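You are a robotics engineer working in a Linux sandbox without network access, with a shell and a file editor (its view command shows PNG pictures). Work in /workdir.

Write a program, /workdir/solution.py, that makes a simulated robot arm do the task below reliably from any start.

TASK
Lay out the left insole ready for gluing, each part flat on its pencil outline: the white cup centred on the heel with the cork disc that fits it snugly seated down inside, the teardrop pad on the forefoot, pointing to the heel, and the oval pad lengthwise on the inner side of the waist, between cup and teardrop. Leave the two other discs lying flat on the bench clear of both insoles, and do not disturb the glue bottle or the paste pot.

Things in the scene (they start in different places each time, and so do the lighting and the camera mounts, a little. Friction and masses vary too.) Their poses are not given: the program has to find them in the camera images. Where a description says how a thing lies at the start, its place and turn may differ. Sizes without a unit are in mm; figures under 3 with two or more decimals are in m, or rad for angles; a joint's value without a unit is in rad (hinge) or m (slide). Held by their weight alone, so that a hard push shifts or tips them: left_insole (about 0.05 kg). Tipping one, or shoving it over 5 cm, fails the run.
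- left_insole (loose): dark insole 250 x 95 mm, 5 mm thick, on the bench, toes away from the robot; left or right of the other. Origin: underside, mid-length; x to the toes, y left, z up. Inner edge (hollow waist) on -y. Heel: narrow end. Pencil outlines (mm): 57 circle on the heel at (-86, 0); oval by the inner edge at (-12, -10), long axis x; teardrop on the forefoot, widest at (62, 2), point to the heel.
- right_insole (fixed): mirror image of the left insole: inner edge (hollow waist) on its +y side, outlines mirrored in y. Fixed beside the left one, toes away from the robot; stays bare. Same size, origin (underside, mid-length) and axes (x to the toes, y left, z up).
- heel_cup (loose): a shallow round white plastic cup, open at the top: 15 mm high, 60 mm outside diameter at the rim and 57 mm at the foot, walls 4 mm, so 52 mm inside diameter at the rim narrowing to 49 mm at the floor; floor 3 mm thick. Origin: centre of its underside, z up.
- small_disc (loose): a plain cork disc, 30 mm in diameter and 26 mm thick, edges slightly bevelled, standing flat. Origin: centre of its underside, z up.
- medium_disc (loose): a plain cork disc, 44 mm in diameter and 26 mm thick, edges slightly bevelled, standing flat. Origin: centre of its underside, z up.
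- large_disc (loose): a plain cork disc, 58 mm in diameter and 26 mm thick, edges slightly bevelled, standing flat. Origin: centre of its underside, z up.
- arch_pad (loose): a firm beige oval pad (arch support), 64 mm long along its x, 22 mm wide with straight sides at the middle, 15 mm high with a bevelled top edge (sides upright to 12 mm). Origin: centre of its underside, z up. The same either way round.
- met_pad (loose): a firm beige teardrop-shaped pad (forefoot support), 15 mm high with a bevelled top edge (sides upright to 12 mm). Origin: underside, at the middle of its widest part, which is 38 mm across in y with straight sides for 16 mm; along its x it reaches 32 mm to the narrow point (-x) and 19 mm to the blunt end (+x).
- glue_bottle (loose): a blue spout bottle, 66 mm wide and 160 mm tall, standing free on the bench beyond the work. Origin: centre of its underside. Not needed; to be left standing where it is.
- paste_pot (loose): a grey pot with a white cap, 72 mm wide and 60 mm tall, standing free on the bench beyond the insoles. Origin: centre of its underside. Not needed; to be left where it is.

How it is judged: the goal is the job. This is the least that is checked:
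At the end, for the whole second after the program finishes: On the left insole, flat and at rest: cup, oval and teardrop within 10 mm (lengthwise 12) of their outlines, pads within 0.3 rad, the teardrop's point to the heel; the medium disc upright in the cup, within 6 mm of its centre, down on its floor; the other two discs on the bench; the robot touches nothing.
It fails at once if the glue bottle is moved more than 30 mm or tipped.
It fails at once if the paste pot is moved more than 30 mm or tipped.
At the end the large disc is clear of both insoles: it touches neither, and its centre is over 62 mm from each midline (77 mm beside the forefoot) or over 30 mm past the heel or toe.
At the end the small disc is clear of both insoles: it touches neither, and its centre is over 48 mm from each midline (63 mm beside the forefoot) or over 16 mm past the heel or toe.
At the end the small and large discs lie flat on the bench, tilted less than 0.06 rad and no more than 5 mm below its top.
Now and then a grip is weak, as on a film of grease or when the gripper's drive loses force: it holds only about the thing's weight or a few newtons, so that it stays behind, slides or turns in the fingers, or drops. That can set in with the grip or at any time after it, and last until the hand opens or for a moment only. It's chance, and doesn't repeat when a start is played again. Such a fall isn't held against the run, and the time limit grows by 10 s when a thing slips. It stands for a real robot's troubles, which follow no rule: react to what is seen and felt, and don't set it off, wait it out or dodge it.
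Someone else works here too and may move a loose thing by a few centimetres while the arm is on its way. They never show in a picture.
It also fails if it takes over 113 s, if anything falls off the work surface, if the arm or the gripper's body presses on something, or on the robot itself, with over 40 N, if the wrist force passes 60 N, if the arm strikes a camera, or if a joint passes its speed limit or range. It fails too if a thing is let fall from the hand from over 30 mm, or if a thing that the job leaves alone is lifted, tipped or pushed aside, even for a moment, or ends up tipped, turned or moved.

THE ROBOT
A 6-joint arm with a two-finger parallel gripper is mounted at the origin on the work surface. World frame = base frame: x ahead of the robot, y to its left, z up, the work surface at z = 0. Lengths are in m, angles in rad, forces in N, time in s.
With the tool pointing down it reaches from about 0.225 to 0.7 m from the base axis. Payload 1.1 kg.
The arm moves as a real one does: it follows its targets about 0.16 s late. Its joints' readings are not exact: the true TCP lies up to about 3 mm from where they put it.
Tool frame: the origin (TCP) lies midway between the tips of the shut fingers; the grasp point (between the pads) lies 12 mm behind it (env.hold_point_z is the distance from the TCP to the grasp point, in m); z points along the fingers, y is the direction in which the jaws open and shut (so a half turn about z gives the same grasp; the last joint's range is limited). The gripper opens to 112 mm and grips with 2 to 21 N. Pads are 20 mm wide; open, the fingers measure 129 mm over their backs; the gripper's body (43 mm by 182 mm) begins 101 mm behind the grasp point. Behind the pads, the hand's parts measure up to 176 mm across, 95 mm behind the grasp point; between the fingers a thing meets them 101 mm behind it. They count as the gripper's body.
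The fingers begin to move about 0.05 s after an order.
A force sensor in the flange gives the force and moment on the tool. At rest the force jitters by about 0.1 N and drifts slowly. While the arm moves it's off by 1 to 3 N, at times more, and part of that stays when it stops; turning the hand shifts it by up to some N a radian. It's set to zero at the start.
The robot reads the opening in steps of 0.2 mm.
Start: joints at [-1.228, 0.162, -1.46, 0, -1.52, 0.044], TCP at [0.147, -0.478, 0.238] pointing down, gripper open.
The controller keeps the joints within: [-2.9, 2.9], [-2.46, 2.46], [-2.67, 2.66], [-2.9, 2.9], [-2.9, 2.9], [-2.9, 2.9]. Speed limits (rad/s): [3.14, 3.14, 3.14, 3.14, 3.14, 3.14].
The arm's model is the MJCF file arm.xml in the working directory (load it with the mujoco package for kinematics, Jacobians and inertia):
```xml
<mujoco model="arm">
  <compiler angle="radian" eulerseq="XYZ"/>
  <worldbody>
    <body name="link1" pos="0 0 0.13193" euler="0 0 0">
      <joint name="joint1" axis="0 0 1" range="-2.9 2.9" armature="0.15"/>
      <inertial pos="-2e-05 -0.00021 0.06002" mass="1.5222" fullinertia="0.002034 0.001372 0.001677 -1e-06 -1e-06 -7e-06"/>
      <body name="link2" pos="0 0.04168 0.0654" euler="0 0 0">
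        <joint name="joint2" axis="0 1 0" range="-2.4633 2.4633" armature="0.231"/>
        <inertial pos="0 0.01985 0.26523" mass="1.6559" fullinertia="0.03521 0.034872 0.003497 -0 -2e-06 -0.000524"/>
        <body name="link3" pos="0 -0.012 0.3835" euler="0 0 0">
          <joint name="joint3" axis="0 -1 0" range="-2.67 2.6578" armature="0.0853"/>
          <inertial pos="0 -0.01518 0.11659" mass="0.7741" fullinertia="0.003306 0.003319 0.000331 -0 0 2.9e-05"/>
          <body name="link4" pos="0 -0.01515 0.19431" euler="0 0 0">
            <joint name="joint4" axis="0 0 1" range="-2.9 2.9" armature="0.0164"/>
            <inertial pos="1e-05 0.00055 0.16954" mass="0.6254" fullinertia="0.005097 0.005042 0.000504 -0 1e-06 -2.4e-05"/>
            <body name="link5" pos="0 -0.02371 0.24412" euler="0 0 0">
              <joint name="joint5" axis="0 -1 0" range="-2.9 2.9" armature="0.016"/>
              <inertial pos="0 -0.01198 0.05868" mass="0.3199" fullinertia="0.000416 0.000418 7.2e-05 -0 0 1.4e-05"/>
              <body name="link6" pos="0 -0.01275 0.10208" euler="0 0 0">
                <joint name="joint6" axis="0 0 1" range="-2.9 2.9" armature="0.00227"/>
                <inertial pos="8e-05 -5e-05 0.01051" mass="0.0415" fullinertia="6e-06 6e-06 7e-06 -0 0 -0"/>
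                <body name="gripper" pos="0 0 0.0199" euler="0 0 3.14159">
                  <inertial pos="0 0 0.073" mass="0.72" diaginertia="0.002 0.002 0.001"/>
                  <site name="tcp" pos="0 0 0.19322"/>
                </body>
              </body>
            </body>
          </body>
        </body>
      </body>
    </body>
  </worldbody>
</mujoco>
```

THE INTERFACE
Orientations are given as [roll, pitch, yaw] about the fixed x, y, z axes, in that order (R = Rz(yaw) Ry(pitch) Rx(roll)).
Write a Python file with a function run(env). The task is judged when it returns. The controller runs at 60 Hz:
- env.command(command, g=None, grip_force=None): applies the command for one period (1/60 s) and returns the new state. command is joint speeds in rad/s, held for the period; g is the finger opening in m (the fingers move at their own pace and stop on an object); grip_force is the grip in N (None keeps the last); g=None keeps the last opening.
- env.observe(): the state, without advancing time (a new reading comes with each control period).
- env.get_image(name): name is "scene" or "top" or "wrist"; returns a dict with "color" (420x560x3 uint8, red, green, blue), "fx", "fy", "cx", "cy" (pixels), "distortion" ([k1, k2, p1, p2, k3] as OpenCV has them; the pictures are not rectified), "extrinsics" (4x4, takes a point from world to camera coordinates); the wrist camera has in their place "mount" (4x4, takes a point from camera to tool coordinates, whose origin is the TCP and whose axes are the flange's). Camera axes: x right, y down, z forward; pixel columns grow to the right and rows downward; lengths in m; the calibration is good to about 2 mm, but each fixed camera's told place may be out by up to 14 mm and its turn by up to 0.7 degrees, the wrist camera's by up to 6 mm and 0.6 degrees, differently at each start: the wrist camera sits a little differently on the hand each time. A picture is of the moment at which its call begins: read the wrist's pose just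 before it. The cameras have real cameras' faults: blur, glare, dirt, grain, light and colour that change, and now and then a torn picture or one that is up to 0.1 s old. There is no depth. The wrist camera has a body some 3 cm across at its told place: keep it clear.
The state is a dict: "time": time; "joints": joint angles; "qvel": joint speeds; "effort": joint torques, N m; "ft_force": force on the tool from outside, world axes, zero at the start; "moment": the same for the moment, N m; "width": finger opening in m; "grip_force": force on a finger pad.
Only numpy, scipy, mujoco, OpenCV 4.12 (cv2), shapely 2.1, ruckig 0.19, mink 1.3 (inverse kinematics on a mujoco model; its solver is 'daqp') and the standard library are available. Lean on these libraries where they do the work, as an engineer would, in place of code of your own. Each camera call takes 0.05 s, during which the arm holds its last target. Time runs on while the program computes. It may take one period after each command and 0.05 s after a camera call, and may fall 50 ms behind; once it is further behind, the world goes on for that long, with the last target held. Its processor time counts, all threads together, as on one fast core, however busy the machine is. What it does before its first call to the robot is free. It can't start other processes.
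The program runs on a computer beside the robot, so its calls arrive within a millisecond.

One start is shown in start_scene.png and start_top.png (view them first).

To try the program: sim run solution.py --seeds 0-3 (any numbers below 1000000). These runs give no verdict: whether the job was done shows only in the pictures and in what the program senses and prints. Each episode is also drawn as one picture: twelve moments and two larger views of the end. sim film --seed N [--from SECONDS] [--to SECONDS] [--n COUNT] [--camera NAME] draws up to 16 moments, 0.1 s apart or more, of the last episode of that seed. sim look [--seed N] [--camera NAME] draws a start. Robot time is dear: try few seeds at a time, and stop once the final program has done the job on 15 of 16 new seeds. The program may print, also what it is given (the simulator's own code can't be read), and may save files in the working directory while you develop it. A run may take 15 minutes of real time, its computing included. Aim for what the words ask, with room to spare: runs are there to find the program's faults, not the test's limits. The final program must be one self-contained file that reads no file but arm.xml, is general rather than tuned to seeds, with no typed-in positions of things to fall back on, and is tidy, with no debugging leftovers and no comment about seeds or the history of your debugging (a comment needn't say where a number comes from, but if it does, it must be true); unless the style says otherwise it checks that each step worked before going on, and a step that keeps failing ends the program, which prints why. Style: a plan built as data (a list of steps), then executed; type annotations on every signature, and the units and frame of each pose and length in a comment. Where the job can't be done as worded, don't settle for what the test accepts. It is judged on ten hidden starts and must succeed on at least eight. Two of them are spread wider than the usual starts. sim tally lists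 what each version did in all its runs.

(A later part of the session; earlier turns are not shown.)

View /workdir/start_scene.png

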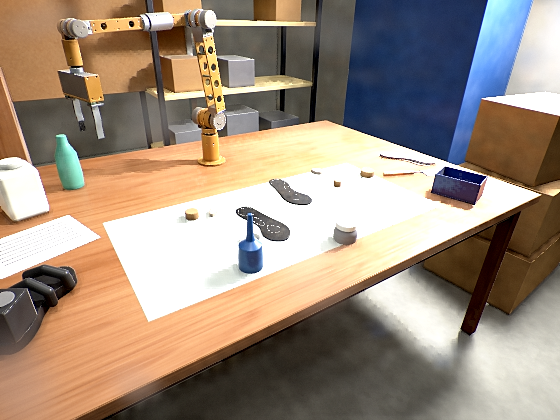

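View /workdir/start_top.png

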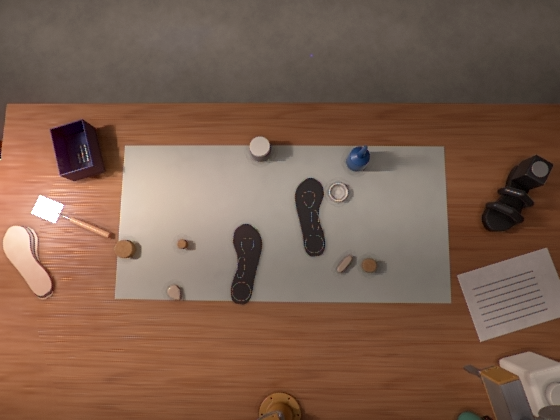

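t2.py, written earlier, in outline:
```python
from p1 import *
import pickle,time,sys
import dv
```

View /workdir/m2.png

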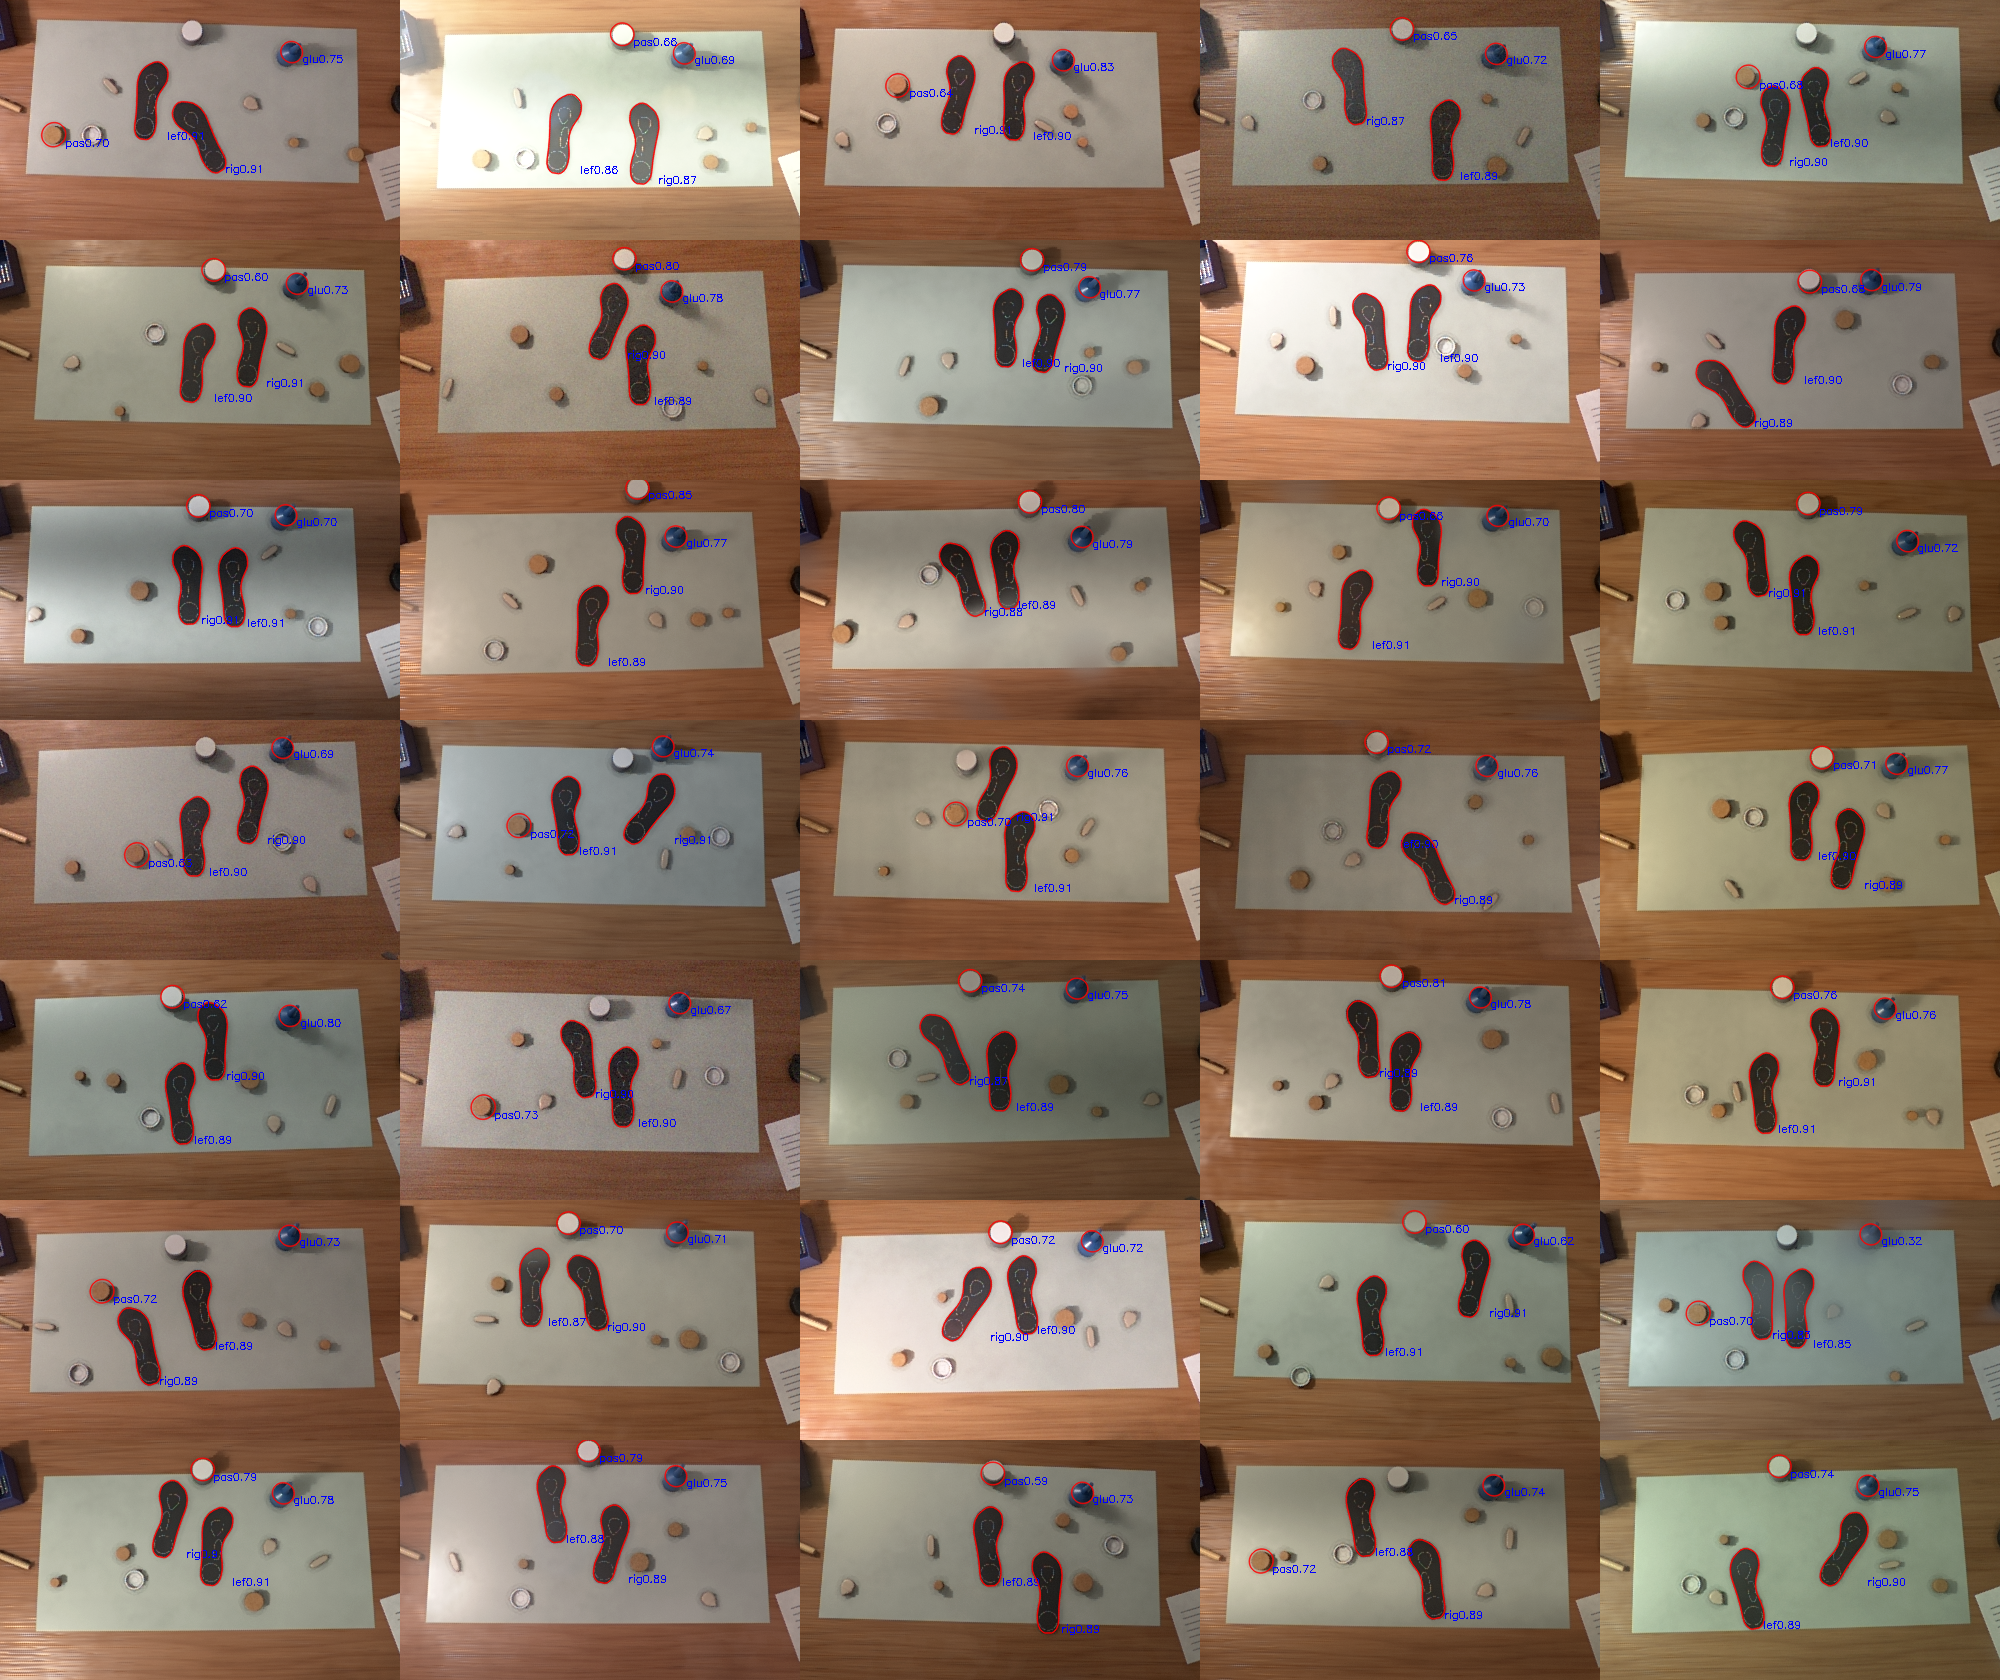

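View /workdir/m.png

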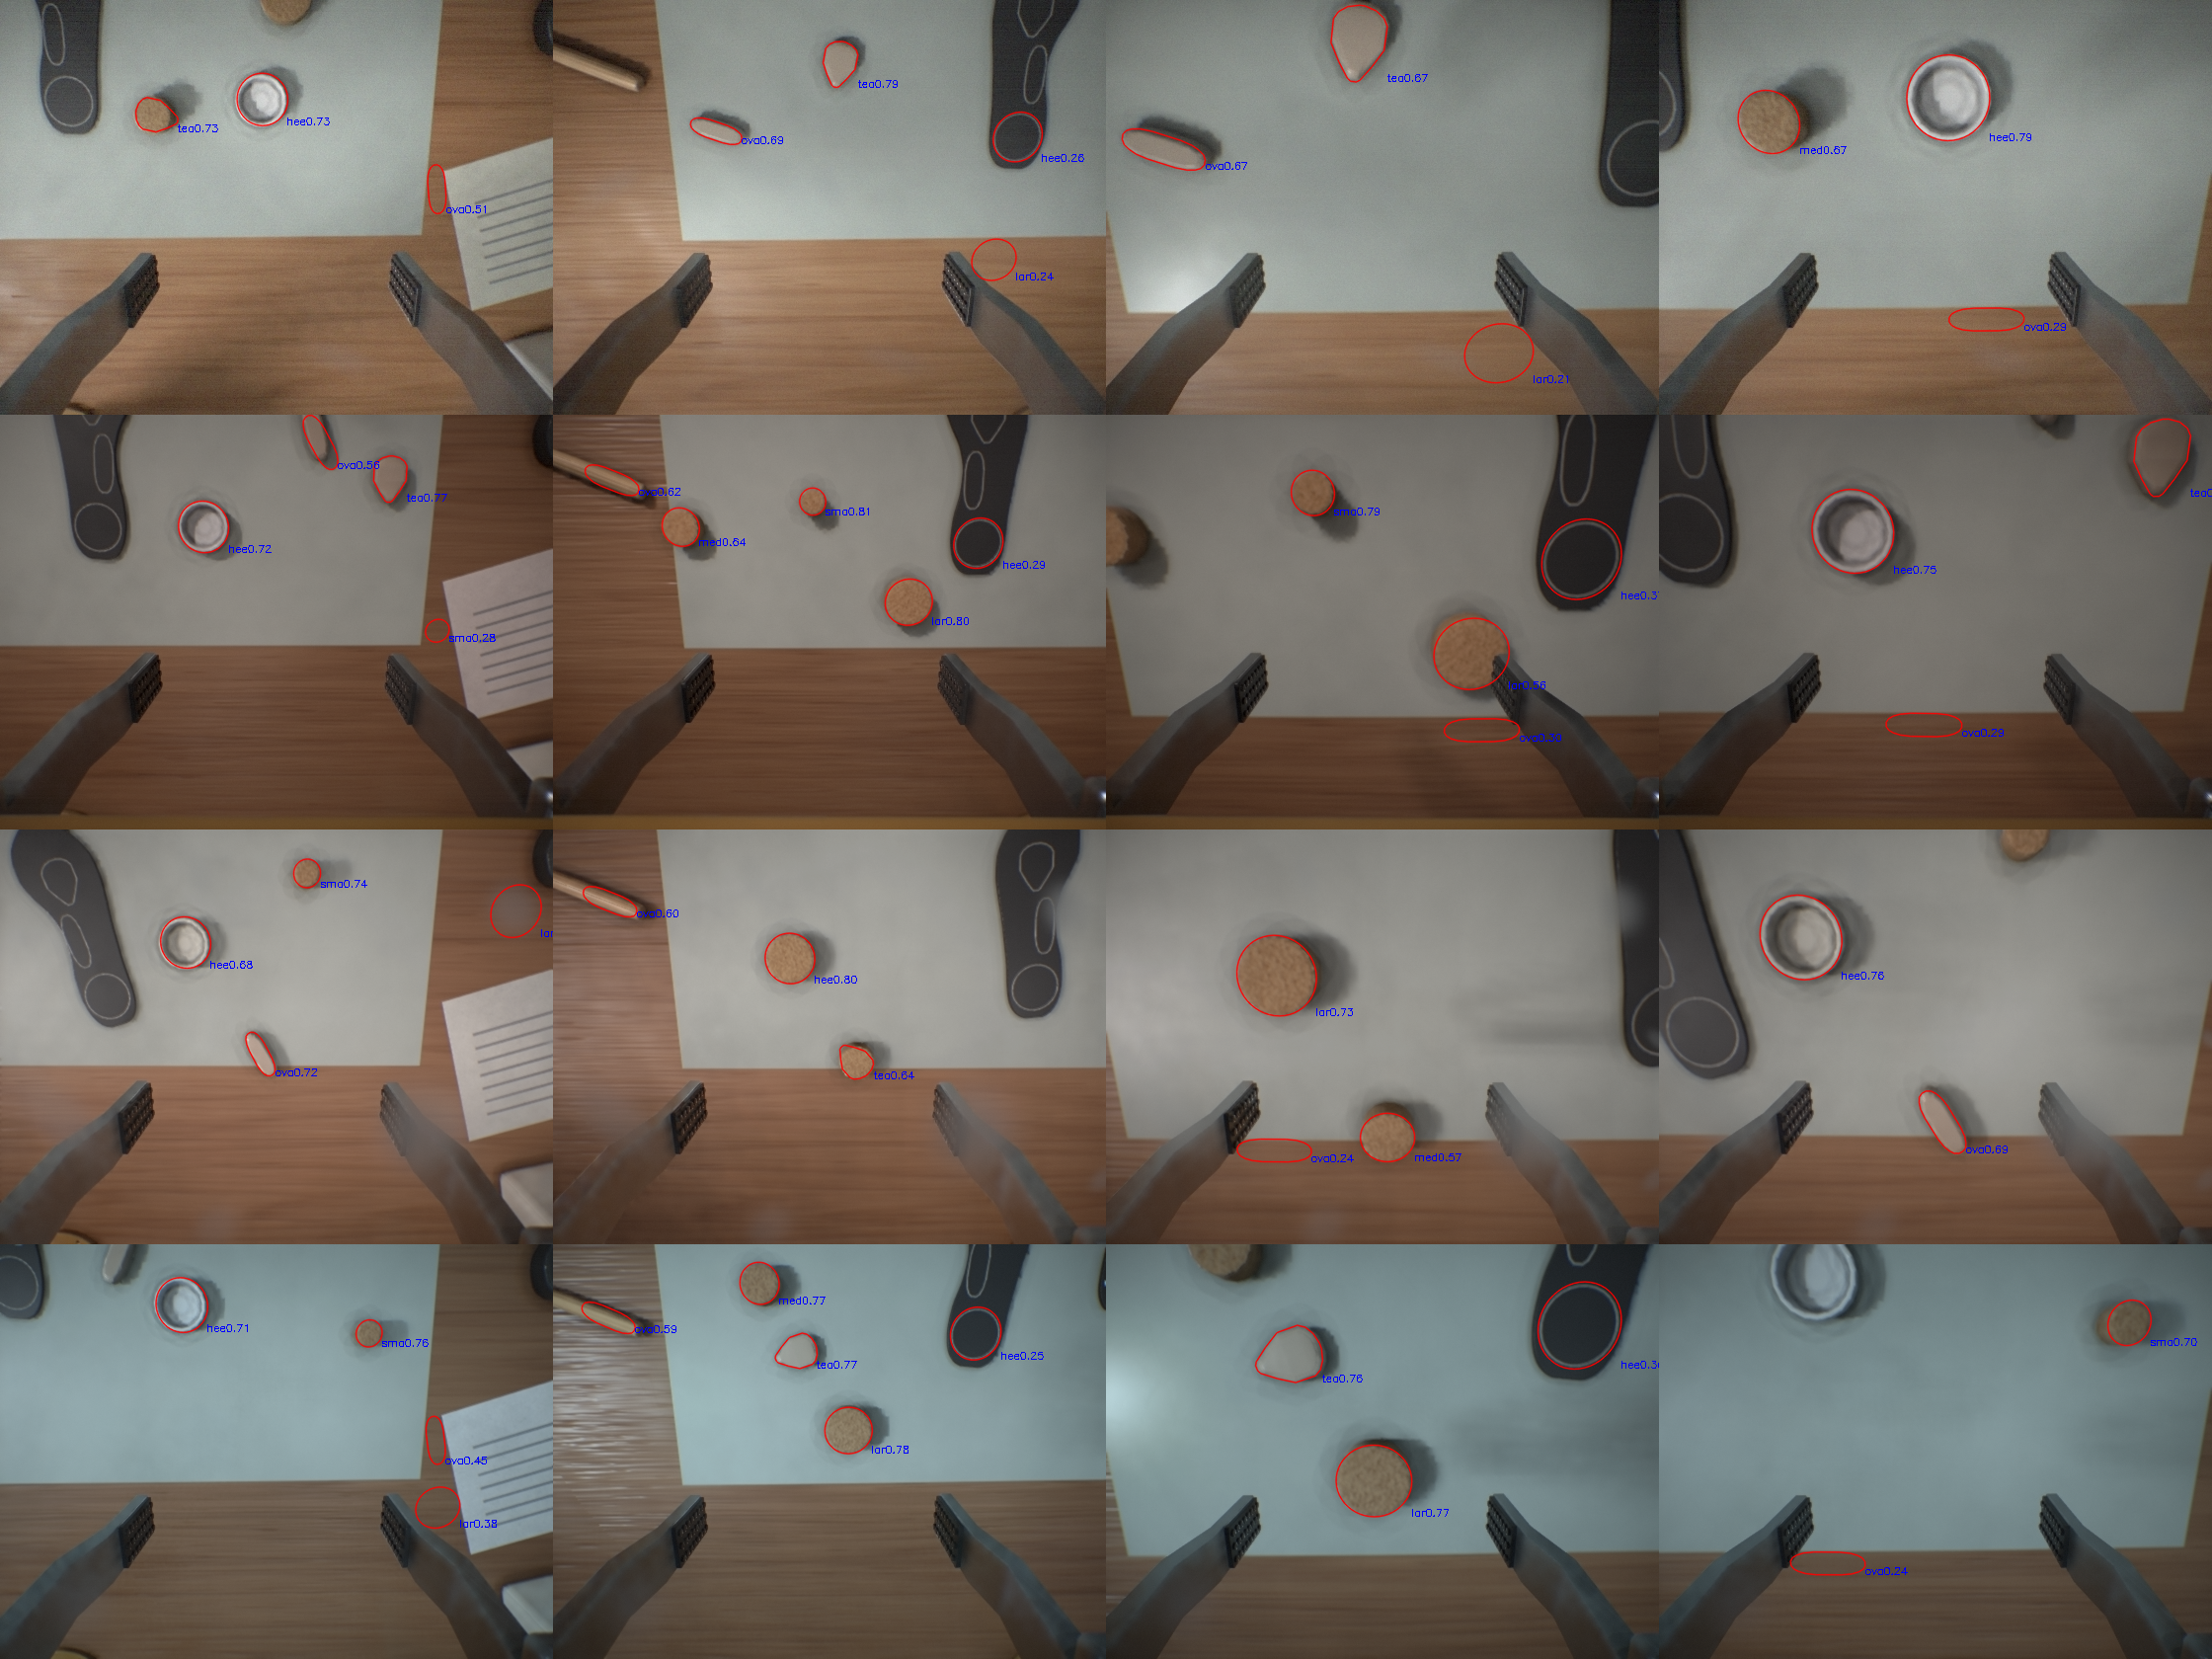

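```bash
cd /workdir; cat > t3.py <<'E'
from t2 import *
np.set_printoptions(precision=2,suppress=True)
def st(S,m):
    f=turned(S.face,m.pose[2])+m.pose[:2]
    T=np.array([S.sample(S.tones[...,c],f) for c in range(3)])
    n=len(trace([S.thing.outline],max(S.cell,.002))[0])
    p=turned(S.points,m.pose[2])+m.pose[:2]; e=(S.sample(S.edges,p)*(turned(S.normals,m.pose[2])@(1,-1j))**2).real
    return np.median(T,1),round(float(ndimage.uniform_filter1d(e[:n],n//6,mode='wrap').min()),2)
for s in (5,6,7,8):
    D=pickle.load(open(f'data/s{s}.pkl','rb'))
    for k in (4,8,10,18):
        d=D[k]; v=View(d,d['T']@d['mount'])
        SS={th:Search(v,th,d['T'][:2,3]+[.05,0],.28,0,.0015) for th in PARTS}
        for m in identify([m for th in PARTS for m in SS[th].matches(all_yaws(th),3)]).values():
            if m.score>.45: print(m.thing.name[:4],s,k,m.pose,round(m.score,2),*st(SS[m.thing],m))
for s in range(10,46):
    d=dict(d0,color=cv2.imread(f'tops/{s}.png')[...,::-1].copy()); v=View(d,np.linalg.inv(d['extrinsics']))
    o=[]
    for th,c,r in ((LARGE_DISC,(.5,0),.5),(OVAL,(.5,0),.5),(POT,(.8,0),.15),(BOTTLE,(.7,-.2),.2)):
        S=Search(v,th,np.array(c),r,0,.003); m=S.matches(all_yaws(th),1)[0]; o.append(st(S,m)[0])
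    print('ztop',s,*o)
E
OMP_NUM_THREADS=1 python t3.py | sort
```

```text
heel 5 18 [ 0.5  -0.31  0.  ] 0.79 [ 0.09  0.03 -0.02] 0.75
heel 5 4 [ 0.5  -0.31  0.  ] 0.77 [ 0.11  0.03 -0.02] 0.71
heel 6 18 [ 0.49 -0.24  0.  ] 0.74 [ 0.07  0.02 -0.02] 0.68
heel 6 4 [ 0.49 -0.24  0.  ] 0.75 [ 0.07  0.01 -0.03] 0.7
heel 7 18 [ 0.5  -0.21  0.  ] 0.75 [-0.02  0.02  0.01] 0.68
heel 7 4 [ 0.49 -0.22  0.  ] 0.73 [0.02 0.02 0.  ] 0.64
heel 7 8 [0.47 0.38 0.  ] 0.74 [-0.26  0.16  0.15] 0.84
heel 8 4 [ 0.55 -0.22  0.  ] 0.75 [ 0.01  0.02 -0.02] 0.7
larg 6 10 [0.4  0.23 0.  ] 0.6 [-0.19  0.25  0.23] -0.15
larg 6 8 [0.4  0.23 0.  ] 0.78 [-0.18  0.25  0.23] 0.76
larg 7 10 [0.47 0.38 0.  ] 0.76 [-0.27  0.22  0.21] 0.83
larg 8 10 [0.4  0.31 0.  ] 0.8 [-0.27  0.24  0.2 ] 0.81
larg 8 8 [0.4 0.3 0. ] 0.77 [-0.22  0.23  0.2 ] 0.84
medi 6 8 [0.49 0.5  0.  ] 0.65 [-0.17  0.25  0.22] 0.46
medi 7 10 [0.34 0.3  0.  ] 0.6 [-0.24  0.22  0.21] 0.42
medi 8 8 [0.57 0.41 0.  ] 0.76 [-0.32  0.23  0.19] 0.78
oval 5 10 [0.47 0.47 1.25] 0.71 [-0.09  0.11  0.05] 0.58
oval 5 4 [ 0.39 -0.54  0.23] 0.5 [-0.46  0.3   0.24] -0.01
oval 5 8 [0.47 0.47 1.25] 0.68 [0.01 0.1  0.05] 0.47
oval 6 4 [ 0.58 -0.38  0.54] 0.55 [-0.16  0.11  0.06] 0.07
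oval 6 8 [0.54 0.58 1.18] 0.61 [-0.19  0.19  0.19] 0.06
oval 7 18 [ 0.35 -0.31  0.51] 0.72 [-0.02  0.11  0.06] 0.59
oval 7 4 [ 0.35 -0.31  0.5 ] 0.72 [0.   0.11 0.05] 0.58
oval 7 8 [0.53 0.57 1.29] 0.59 [-0.39  0.23  0.15] 0.05
oval 8 8 [0.54 0.59 1.17] 0.58 [-0.14  0.2   0.2 ] -0.0
smal 6 10 [0.52 0.35 0.  ] 0.81 [-0.2   0.25  0.23] 0.82
smal 6 8 [0.52 0.35 0.  ] 0.8 [-0.18  0.25  0.22] 0.84
smal 7 4 [ 0.57 -0.37  0.  ] 0.73 [-0.31  0.22  0.21] 0.8
smal 8 18 [ 0.52 -0.44  0.  ] 0.72 [-0.44  0.24  0.21] 0.4
smal 8 4 [ 0.52 -0.44  0.  ] 0.75 [-0.36  0.24  0.2 ] 0.76
tear 5 10 [0.55 0.32 6.11] 0.66 [-0.07  0.11  0.06] 0.08
tear 5 18 [ 0.49 -0.18  1.  ] 0.7 [-0.32  0.2   0.2 ] 0.33
tear 5 4 [ 0.49 -0.18  2.22] 0.69 [-0.27  0.2   0.2 ] 0.31
tear 5 8 [0.55 0.32 6.09] 0.78 [-0.06  0.11  0.06] 0.7
tear 6 18 [ 0.55 -0.46  0.04] 0.65 [-0.26  0.11  0.06] 0.2
tear 6 4 [ 0.55 -0.46  0.  ] 0.75 [-0.09  0.11  0.06] 0.67
tear 7 8 [0.34 0.29 3.86] 0.61 [-0.22  0.22  0.22] 0.4
tear 8 10 [0.5  0.36 5.06] 0.79 [-0.04  0.11  0.05] 0.75
tear 8 8 [0.5  0.36 5.03] 0.77 [-0.01  0.11  0.05] 0.7
ztop 10 [-0.1   0.23  0.23] [0.02 0.1  0.05] [ 0.08  0.04 -0.04] [-0.71 -0.23 -0.35]
ztop 11 [-0.15  0.08  0.09] [-0.39  0.2   0.29] [-0.06  0.01  0.  ] [-0.65 -0.18 -0.23]
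ztop 12 [-0.04  0.29  0.19] [-0.14  0.11  0.05] [ 0.08  0.03 -0.03] [-0.69 -0.24 -0.38]
ztop 13 [-0.39  0.25  0.25] [-0.12  0.12  0.07] [ 0.07  0.04 -0.01] [-0.69 -0.19 -0.32]
ztop 14 [-0.16  0.22  0.18] [-0.12  0.1   0.05] [ 0.19  0.02 -0.03] [-0.62 -0.26 -0.35]
ztop 15 [-0.38  0.27  0.23] [-0.07  0.11  0.05] [-0.07  0.04 -0.04] [-0.77 -0.27 -0.38]
ztop 16 [-0.23  0.23  0.17] [-0.09  0.1   0.05] [0.04 0.11 0.01] [-0.82 -0.27 -0.38]
ztop 17 [-0.18  0.25  0.21] [0.09 0.09 0.05] [-0.11  0.07  0.01] [-0.74 -0.3  -0.38]
ztop 18 [-0.31  0.26  0.19] [-0.21  0.08  0.04] [-0.03  0.05  0.02] [-0.72 -0.18 -0.33]
ztop 19 [-0.39  0.22  0.23] [0.06 0.1  0.05] [-0.06  0.06 -0.03] [-0.77 -0.26 -0.37]
ztop 20 [-0.22  0.27  0.19] [-0.32  0.11  0.06] [ 0.11  0.08 -0.01] [-0.76 -0.25 -0.37]
ztop 21 [-0.24  0.27  0.24] [0.05 0.11 0.04] [-0.08  0.07  0.  ] [-0.79 -0.29 -0.4 ]
ztop 22 [-0.05  0.25  0.23] [-0.04  0.11  0.05] [ 0.    0.07 -0.02] [-0.99 -0.32 -0.41]
ztop 23 [-0.32  0.2   0.27] [-0.06  0.09  0.06] [-0.04  0.05  0.01] [-0.73 -0.26 -0.32]
ztop 24 [-0.16  0.24  0.22] [-0.17  0.11  0.07] [0.03 0.08 0.02] [-0.79 -0.26 -0.36]
ztop 25 [-0.22  0.26  0.16] [-0.05  0.1   0.04] [-0.09  0.04  0.  ] [-0.81 -0.2  -0.37]
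ztop 26 [-0.17  0.25  0.2 ] [-0.09  0.11  0.06] [-0.07  0.03 -0.05] [-0.73 -0.25 -0.37]
ztop 27 [-0.19  0.24  0.23] [-0.06  0.11  0.06] [-0.01  0.05 -0.03] [-0.59 -0.27 -0.35]
ztop 28 [-0.44  0.24  0.24] [-0.07  0.11  0.05] [-0.03  0.09  0.01] [-0.59 -0.22 -0.33]
ztop 29 [-0.17  0.28  0.25] [0.04 0.11 0.04] [ 0.13  0.03 -0.04] [-0.71 -0.26 -0.37]
ztop 30 [-0.37  0.26  0.22] [-0.09  0.11  0.06] [ 0.14  0.05 -0.02] [-0.84 -0.32 -0.41]
ztop 31 [-0.09  0.24  0.2 ] [-0.11  0.11  0.07] [-0.06  0.04 -0.04] [-0.76 -0.22 -0.33]
ztop 32 [-0.44  0.21  0.25] [-0.03  0.1   0.03] [ 0.05  0.09 -0.04] [-0.66 -0.22 -0.34]
ztop 33 [-0.44  0.26  0.24] [-0.13  0.12  0.06] [ 0.08  0.07 -0.  ] [-0.83 -0.33 -0.41]
ztop 34 [-0.34  0.25  0.25] [-0.32  0.12  0.05] [-0.03  0.09  0.01] [-0.65 -0.28 -0.35]
ztop 35 [-0.21  0.27  0.2 ] [0.1  0.1  0.05] [ 0.11  0.02 -0.03] [-0.73 -0.3  -0.4 ]
ztop 36 [-0.39  0.24  0.24] [0.1  0.09 0.04] [ 0.09  0.08 -0.  ] [-0.62 -0.19 -0.32]
ztop 37 [-0.33  0.25  0.21] [-0.12  0.1   0.06] [-0.05  0.08  0.  ] [-0.74 -0.26 -0.35]
ztop 38 [-0.5   0.26  0.28] [-0.09  0.11  0.07] [-0.    0.09  0.02] [-0.74 -0.24 -0.33]
ztop 39 [-0.06  0.26  0.21] [-0.15  0.11  0.07] [-0.05  0.03 -0.03] [-0.47 -0.02 -0.18]
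ztop 40 [-0.31  0.27  0.22] [-0.14  0.1   0.06] [-0.01  0.08  0.  ] [-0.71 -0.29 -0.37]
ztop 41 [-0.31  0.22  0.2 ] [-0.42  0.29  0.44] [ 0.12  0.08 -0.  ] [-0.62 -0.23 -0.32]
ztop 42 [-0.42  0.28  0.22] [0.07 0.11 0.05] [ 0.08  0.03 -0.03] [-0.69 -0.26 -0.38]
ztop 43 [-0.13  0.26  0.22] [-0.1   0.1   0.06] [-0.1   0.03 -0.02] [-1.01 -0.37 -0.41]
ztop 44 [-0.4   0.24  0.23] [-0.16  0.11  0.06] [-0.08  0.11  0.03] [-0.7  -0.26 -0.34]
ztop 45 [-0.25  0.25  0.26] [-0.02  0.1   0.04] [ 0.15  0.03 -0.03] [-0.59 -0.29 -0.37]
```

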